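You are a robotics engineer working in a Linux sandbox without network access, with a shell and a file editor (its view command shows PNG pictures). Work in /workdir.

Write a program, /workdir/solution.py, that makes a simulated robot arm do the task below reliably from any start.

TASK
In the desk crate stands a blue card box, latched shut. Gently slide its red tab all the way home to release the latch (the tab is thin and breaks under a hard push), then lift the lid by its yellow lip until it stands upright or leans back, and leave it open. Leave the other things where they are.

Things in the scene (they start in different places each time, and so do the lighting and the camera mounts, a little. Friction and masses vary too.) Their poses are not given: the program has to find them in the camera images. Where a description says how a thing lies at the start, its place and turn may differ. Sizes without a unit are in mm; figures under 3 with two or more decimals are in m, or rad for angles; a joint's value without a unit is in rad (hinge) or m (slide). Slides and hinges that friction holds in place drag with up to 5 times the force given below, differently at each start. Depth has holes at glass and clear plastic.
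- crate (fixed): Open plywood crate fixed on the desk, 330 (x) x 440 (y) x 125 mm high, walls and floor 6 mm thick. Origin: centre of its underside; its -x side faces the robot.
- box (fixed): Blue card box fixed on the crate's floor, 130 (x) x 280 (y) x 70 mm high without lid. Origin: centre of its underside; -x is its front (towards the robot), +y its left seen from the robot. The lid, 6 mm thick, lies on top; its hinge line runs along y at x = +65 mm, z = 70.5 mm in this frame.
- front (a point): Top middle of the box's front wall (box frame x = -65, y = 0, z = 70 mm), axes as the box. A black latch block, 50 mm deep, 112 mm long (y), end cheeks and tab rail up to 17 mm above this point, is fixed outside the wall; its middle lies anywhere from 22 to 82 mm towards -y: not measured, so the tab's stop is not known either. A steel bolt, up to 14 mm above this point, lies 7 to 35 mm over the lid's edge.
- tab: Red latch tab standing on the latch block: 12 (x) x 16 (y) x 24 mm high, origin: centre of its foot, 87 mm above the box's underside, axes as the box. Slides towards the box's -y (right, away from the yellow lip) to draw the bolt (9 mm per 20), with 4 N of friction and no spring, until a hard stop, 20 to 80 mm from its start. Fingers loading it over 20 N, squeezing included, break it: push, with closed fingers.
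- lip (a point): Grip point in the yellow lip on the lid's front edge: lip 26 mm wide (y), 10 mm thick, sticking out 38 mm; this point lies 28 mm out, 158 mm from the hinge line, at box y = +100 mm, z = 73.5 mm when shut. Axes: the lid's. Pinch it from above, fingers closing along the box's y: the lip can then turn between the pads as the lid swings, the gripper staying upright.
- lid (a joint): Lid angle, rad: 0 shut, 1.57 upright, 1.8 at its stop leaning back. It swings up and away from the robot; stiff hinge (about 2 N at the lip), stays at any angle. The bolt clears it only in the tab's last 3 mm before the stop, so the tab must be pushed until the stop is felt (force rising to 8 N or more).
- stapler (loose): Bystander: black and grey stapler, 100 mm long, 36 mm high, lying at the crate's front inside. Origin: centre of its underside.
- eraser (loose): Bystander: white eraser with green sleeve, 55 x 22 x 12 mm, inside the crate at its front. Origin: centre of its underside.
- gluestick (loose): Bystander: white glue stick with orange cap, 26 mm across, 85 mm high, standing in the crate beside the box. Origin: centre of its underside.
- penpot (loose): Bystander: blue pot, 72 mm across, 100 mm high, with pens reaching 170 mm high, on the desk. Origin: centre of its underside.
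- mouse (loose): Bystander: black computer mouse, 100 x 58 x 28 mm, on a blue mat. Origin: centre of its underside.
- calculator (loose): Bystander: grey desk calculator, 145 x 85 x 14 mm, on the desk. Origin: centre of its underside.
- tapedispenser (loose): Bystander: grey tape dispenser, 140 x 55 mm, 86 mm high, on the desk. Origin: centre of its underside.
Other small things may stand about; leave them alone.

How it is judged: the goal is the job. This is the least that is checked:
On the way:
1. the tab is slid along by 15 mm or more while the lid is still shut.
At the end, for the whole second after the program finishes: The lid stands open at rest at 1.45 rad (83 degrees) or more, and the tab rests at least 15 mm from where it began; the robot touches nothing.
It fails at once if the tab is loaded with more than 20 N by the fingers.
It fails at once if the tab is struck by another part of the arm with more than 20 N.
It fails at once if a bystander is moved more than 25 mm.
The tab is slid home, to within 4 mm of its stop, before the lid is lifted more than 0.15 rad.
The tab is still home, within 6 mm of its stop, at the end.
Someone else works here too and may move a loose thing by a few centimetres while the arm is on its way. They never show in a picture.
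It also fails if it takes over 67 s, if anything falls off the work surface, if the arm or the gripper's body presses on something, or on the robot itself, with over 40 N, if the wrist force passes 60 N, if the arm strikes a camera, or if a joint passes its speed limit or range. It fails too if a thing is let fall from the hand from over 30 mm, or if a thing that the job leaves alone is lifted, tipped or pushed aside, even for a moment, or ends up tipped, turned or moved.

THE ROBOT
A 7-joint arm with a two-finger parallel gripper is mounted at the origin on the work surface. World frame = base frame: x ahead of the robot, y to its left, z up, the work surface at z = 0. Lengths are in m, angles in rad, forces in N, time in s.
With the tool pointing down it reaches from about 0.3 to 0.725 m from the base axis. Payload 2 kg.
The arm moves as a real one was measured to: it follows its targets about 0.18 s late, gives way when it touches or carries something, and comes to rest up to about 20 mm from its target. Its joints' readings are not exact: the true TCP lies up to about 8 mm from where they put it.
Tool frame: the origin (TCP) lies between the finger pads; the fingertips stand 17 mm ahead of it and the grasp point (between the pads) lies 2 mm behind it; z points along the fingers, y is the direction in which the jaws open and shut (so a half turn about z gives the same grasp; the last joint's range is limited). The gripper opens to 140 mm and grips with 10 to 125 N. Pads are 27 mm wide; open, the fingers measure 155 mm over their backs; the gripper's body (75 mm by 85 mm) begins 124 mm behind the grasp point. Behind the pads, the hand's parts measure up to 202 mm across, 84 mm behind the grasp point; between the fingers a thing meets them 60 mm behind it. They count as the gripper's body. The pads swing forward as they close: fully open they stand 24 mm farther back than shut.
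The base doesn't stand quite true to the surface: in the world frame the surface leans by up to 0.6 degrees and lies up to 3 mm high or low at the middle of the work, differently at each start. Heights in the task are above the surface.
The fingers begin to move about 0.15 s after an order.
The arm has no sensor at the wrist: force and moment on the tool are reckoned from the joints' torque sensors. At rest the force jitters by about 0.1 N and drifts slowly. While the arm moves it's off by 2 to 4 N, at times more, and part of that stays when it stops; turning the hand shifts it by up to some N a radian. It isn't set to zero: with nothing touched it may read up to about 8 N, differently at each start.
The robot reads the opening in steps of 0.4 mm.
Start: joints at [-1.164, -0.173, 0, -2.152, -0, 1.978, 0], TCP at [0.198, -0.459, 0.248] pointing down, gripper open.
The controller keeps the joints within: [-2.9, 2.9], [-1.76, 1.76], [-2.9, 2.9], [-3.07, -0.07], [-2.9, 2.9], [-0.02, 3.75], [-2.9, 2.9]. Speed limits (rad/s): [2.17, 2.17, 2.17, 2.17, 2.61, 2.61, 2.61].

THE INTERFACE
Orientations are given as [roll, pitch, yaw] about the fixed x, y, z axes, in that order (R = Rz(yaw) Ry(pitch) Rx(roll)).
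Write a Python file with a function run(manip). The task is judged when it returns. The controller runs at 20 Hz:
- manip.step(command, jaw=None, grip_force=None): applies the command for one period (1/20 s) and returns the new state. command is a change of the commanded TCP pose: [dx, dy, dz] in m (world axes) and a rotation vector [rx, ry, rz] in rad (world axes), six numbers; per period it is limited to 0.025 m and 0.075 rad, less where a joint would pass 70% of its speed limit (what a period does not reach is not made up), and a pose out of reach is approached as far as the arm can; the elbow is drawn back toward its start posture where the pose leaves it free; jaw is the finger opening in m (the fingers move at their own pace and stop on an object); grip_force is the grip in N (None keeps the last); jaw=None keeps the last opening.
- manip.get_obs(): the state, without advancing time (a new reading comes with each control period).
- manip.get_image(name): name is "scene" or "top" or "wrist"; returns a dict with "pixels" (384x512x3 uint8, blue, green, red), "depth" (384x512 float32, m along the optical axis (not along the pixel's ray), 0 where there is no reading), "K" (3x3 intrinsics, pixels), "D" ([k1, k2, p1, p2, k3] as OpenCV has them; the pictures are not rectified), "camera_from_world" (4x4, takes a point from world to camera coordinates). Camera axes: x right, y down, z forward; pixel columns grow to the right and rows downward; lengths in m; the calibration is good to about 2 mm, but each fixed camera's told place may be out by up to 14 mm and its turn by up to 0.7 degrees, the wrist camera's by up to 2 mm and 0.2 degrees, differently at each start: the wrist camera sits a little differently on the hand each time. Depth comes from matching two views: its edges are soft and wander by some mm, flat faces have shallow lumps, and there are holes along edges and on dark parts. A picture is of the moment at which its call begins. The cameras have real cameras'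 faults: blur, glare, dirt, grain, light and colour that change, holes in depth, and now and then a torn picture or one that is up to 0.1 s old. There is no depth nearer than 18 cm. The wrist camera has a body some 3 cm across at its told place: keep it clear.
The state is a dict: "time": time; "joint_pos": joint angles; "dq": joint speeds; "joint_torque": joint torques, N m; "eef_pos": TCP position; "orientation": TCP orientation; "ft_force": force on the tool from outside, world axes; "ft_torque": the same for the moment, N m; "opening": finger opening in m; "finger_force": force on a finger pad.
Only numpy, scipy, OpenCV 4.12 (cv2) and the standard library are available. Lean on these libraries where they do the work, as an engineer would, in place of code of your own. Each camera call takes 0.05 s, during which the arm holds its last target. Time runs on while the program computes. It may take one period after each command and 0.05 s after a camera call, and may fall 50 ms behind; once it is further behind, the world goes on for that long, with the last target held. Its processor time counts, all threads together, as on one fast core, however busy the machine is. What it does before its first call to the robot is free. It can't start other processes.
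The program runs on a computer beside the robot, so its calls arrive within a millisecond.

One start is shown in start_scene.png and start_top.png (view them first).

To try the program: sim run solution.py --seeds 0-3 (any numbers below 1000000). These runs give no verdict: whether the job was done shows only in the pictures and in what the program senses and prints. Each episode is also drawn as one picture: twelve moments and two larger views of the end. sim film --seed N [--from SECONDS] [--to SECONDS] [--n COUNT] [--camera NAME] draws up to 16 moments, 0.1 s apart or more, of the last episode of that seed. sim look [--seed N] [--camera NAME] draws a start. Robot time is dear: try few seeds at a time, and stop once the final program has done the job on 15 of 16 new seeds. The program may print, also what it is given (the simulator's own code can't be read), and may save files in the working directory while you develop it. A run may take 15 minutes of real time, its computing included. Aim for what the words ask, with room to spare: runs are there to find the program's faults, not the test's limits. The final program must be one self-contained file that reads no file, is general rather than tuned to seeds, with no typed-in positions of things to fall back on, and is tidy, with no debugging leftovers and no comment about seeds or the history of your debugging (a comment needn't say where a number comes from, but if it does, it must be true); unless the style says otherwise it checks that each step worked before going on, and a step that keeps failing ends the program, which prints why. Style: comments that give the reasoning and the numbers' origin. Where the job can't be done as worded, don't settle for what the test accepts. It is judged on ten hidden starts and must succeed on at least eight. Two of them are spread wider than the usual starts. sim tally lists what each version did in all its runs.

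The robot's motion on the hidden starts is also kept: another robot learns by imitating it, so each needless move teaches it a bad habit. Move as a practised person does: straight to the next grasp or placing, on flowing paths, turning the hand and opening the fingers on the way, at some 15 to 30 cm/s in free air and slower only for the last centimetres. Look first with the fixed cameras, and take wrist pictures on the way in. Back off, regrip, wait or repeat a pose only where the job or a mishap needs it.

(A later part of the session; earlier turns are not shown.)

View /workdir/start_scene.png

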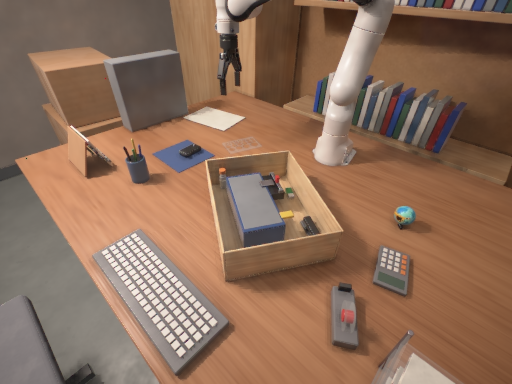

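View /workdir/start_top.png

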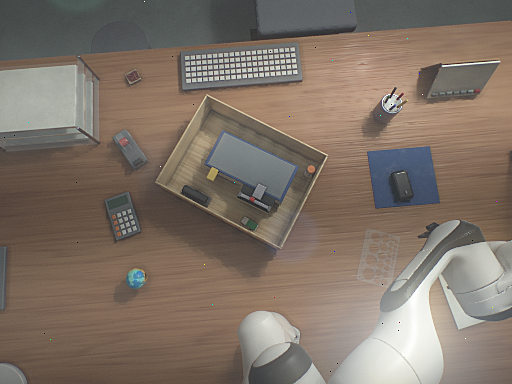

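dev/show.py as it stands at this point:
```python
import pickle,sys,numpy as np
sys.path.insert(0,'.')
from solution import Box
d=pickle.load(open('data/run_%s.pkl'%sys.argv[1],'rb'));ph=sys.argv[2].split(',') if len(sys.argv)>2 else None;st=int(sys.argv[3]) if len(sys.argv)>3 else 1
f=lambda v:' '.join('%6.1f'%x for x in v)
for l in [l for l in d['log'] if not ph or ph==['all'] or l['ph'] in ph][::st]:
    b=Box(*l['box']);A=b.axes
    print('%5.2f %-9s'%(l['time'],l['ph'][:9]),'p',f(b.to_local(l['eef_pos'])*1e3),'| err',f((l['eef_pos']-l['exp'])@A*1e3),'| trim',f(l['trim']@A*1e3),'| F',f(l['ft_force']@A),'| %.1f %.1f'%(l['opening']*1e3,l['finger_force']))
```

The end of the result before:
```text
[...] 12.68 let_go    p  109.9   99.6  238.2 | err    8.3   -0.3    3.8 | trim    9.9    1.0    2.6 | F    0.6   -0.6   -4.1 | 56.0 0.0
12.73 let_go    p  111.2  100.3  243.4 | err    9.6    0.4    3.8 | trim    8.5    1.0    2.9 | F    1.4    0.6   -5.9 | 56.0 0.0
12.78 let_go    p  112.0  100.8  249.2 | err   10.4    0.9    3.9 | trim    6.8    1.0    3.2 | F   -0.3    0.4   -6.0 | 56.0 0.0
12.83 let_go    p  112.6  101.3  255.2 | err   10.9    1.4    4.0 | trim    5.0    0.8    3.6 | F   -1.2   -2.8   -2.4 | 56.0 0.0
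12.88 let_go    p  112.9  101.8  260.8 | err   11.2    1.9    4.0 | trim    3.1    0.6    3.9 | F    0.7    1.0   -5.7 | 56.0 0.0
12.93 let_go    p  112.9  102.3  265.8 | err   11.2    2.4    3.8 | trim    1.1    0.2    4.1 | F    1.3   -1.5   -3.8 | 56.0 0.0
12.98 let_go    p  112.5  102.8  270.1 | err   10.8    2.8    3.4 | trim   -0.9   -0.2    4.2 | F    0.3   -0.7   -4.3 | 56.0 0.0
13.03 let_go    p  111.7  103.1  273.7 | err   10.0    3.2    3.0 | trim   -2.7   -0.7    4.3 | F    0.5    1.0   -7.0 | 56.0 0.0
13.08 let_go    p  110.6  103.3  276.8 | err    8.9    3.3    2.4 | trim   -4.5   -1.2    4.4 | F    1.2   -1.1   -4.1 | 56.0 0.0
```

View /workdir/pics/film_10_2.png

```bash
cd /workdir; python3 dev/show.py 2 push_tab | tail -32
```

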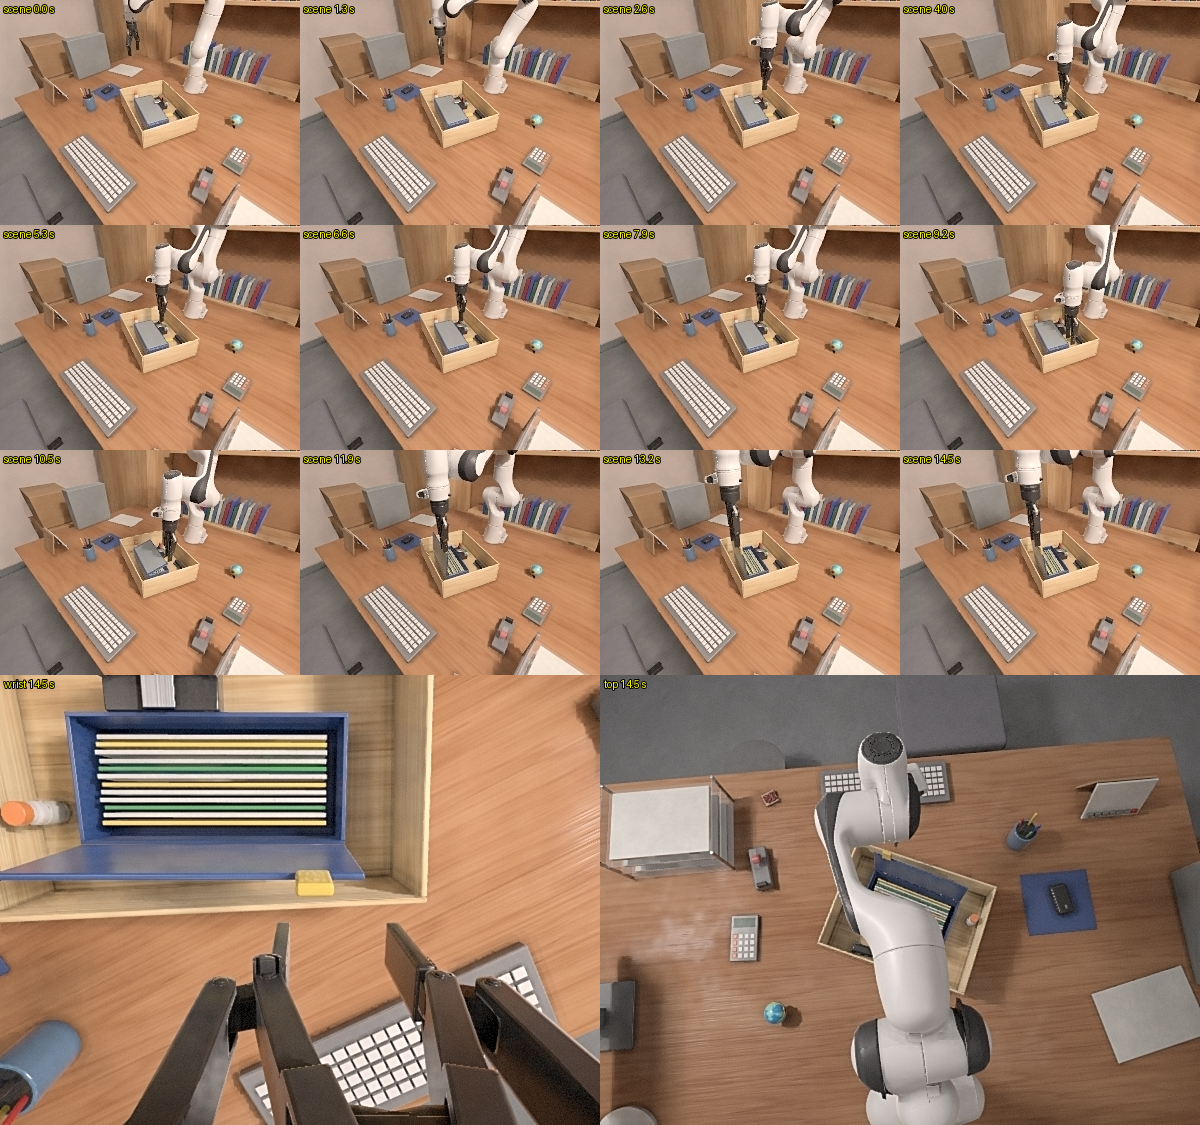

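```text
 5.88 push_tab  p -103.4  -61.9  114.1 | err   -0.4   11.2    1.1 | trim   -8.8    0.4   -4.8 | F    2.3    3.1   -1.3 | -0.0 2.1
 5.93 push_tab  p -103.4  -62.4  114.1 | err   -0.4   11.2    1.1 | trim   -8.7    0.4   -5.0 | F    1.0    3.4   -1.1 | -0.0 2.1
 5.98 push_tab  p -103.4  -62.9  114.0 | err   -0.4   11.2    1.0 | trim   -8.7    0.4   -5.2 | F    1.5    3.6   -1.3 | -0.0 2.1
 6.03 push_tab  p -103.4  -63.4  114.0 | err   -0.4   11.2    1.0 | trim   -8.6    0.4   -5.3 | F    1.6    4.6   -1.6 | -0.0 2.1
 6.08 push_tab  p -103.4  -63.8  114.0 | err   -0.4   11.3    1.0 | trim   -8.5    0.4   -5.5 | F    1.1    5.4   -2.0 | -0.0 2.3
 6.13 push_tab  p -103.4  -63.9  114.0 | err   -0.4   11.7    1.0 | trim   -8.5    0.4   -5.7 | F    1.7    5.9   -2.4 | -0.0 2.6
 6.18 push_tab  p -103.4  -63.9  114.0 | err   -0.4   12.2    1.0 | trim   -8.4    0.4   -5.9 | F    1.5    6.1   -1.6 | -0.0 2.5
 6.23 push_tab  p -103.4  -63.9  114.0 | err   -0.4   12.7    1.0 | trim   -8.3    0.4   -6.1 | F    2.4    6.2   -1.7 | -0.0 2.6
 6.28 push_tab  p -103.4  -64.0  114.0 | err   -0.4   13.2    1.0 | trim   -8.2    0.4   -6.2 | F    2.5    6.0   -1.8 | -0.0 2.7
 6.33 push_tab  p -103.4  -64.0  114.0 | err   -0.4   13.6    1.0 | trim   -8.2    0.4   -6.4 | F    3.4    6.0   -1.9 | -0.0 2.8
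 6.38 push_tab  p -103.4  -64.0  114.0 | err   -0.4   14.1    1.0 | trim   -8.1    0.4   -6.6 | F    2.8    6.1   -1.7 | -0.0 2.9
 6.43 push_tab  p -103.4  -64.0  114.0 | err   -0.4   14.6    1.0 | trim   -8.0    0.4   -6.8 | F    2.5    6.4   -1.5 | -0.0 3.0
 6.48 push_tab  p -103.4  -64.1  114.0 | err   -0.4   15.0    1.0 | trim   -8.0    0.4   -7.0 | F    1.7    6.1   -1.8 | -0.0 3.1
 6.53 push_tab  p -103.4  -64.1  114.0 | err   -0.4   15.5    1.0 | trim   -7.9    0.4   -7.1 | F    1.9    6.1   -1.4 | -0.0 3.2
 6.58 push_tab  p -103.4  -64.1  114.0 | err   -0.4   16.0    1.0 | trim   -7.8    0.4   -7.3 | F    1.6    6.3   -1.6 | -0.0 3.3
 6.63 push_tab  p -103.4  -64.2  114.0 | err   -0.4   16.4    1.0 | trim   -7.8    0.4   -7.5 | F    0.9    6.6   -1.2 | -0.0 3.4
 6.68 push_tab  p -103.4  -64.2  114.0 | err   -0.4   16.9    1.0 | trim   -7.7    0.4   -7.7 | F    1.1    6.9   -1.4 | -0.0 3.6
 6.73 push_tab  p -103.4  -64.2  114.0 | err   -0.4   17.4    1.0 | trim   -7.6    0.4   -7.9 | F    1.5    7.2   -1.6 | -0.0 3.7
 6.78 push_tab  p -103.4  -64.2  114.0 | err   -0.4   17.9    1.0 | trim   -7.6    0.4   -8.0 | F    2.0    7.3   -1.4 | -0.0 3.8
 6.83 push_tab  p -103.4  -64.3  114.0 | err   -0.4   18.3    1.0 | trim   -7.5    0.4   -8.2 | F    1.7    7.7   -0.8 | -0.0 3.9
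 6.88 push_tab  p -103.4  -64.3  114.0 | err   -0.4   18.8    1.0 | trim   -7.4    0.4   -8.4 | F    1.8    8.6   -0.7 | -0.0 4.0
 6.93 push_tab  p -103.4  -64.3  114.0 | err   -0.4   19.3    1.0 | trim   -7.4    0.4   -8.6 | F    1.3    8.5   -0.7 | -0.0 4.1
 6.98 push_tab  p -103.4  -64.4  114.0 | err   -0.4   19.8    1.0 | trim   -7.3    0.4   -8.8 | F    1.1    8.7   -0.2 | -0.0 4.2
 7.03 push_tab  p -103.4  -64.4  114.0 | err   -0.4   20.2    1.0 | trim   -7.2    0.4   -8.9 | F    0.8    8.6    0.1 | -0.0 4.3
 7.08 push_tab  p -103.4  -64.4  114.0 | err   -0.4   20.7    1.0 | trim   -7.2    0.4   -9.1 | F    0.6    8.5   -0.2 | -0.0 4.4
 7.13 push_tab  p -103.4  -64.4  114.0 | err   -0.4   21.2    1.0 | trim   -7.1    0.4   -9.3 | F    0.4    8.9    0.3 | -0.0 4.6
 7.18 push_tab  p -103.4  -64.5  114.0 | err   -0.4   21.6    1.0 | trim   -7.1    0.4   -9.5 | F   -0.2    9.1    0.9 | -0.0 4.7
 7.23 push_tab  p -103.4  -64.5  114.0 | err   -0.4   22.1    1.0 | trim   -7.0    0.4   -9.7 | F   -0.5    8.9    0.8 | -0.0 4.8
 7.28 push_tab  p -103.4  -64.5  114.0 | err   -0.3   22.6    1.0 | trim   -6.9    0.4   -9.8 | F   -1.0    9.2    1.1 | -0.0 4.9
 7.33 push_tab  p -103.4  -64.6  114.0 | err   -0.3   23.0    1.0 | trim   -6.9    0.4  -10.0 | F   -1.1    9.9    0.6 | -0.0 5.0
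 7.38 push_tab  p -103.4  -64.6  114.0 | err   -0.3   23.5    1.0 | trim   -6.8    0.4  -10.2 | F   -1.0   10.6    0.9 | -0.0 5.1
 7.43 push_tab  p -103.4  -64.6  114.0 | err   -0.3   24.0    1.0 | trim   -6.7    0.4  -10.4 | F   -1.1   10.8    1.2 | -0.0 5.3
```

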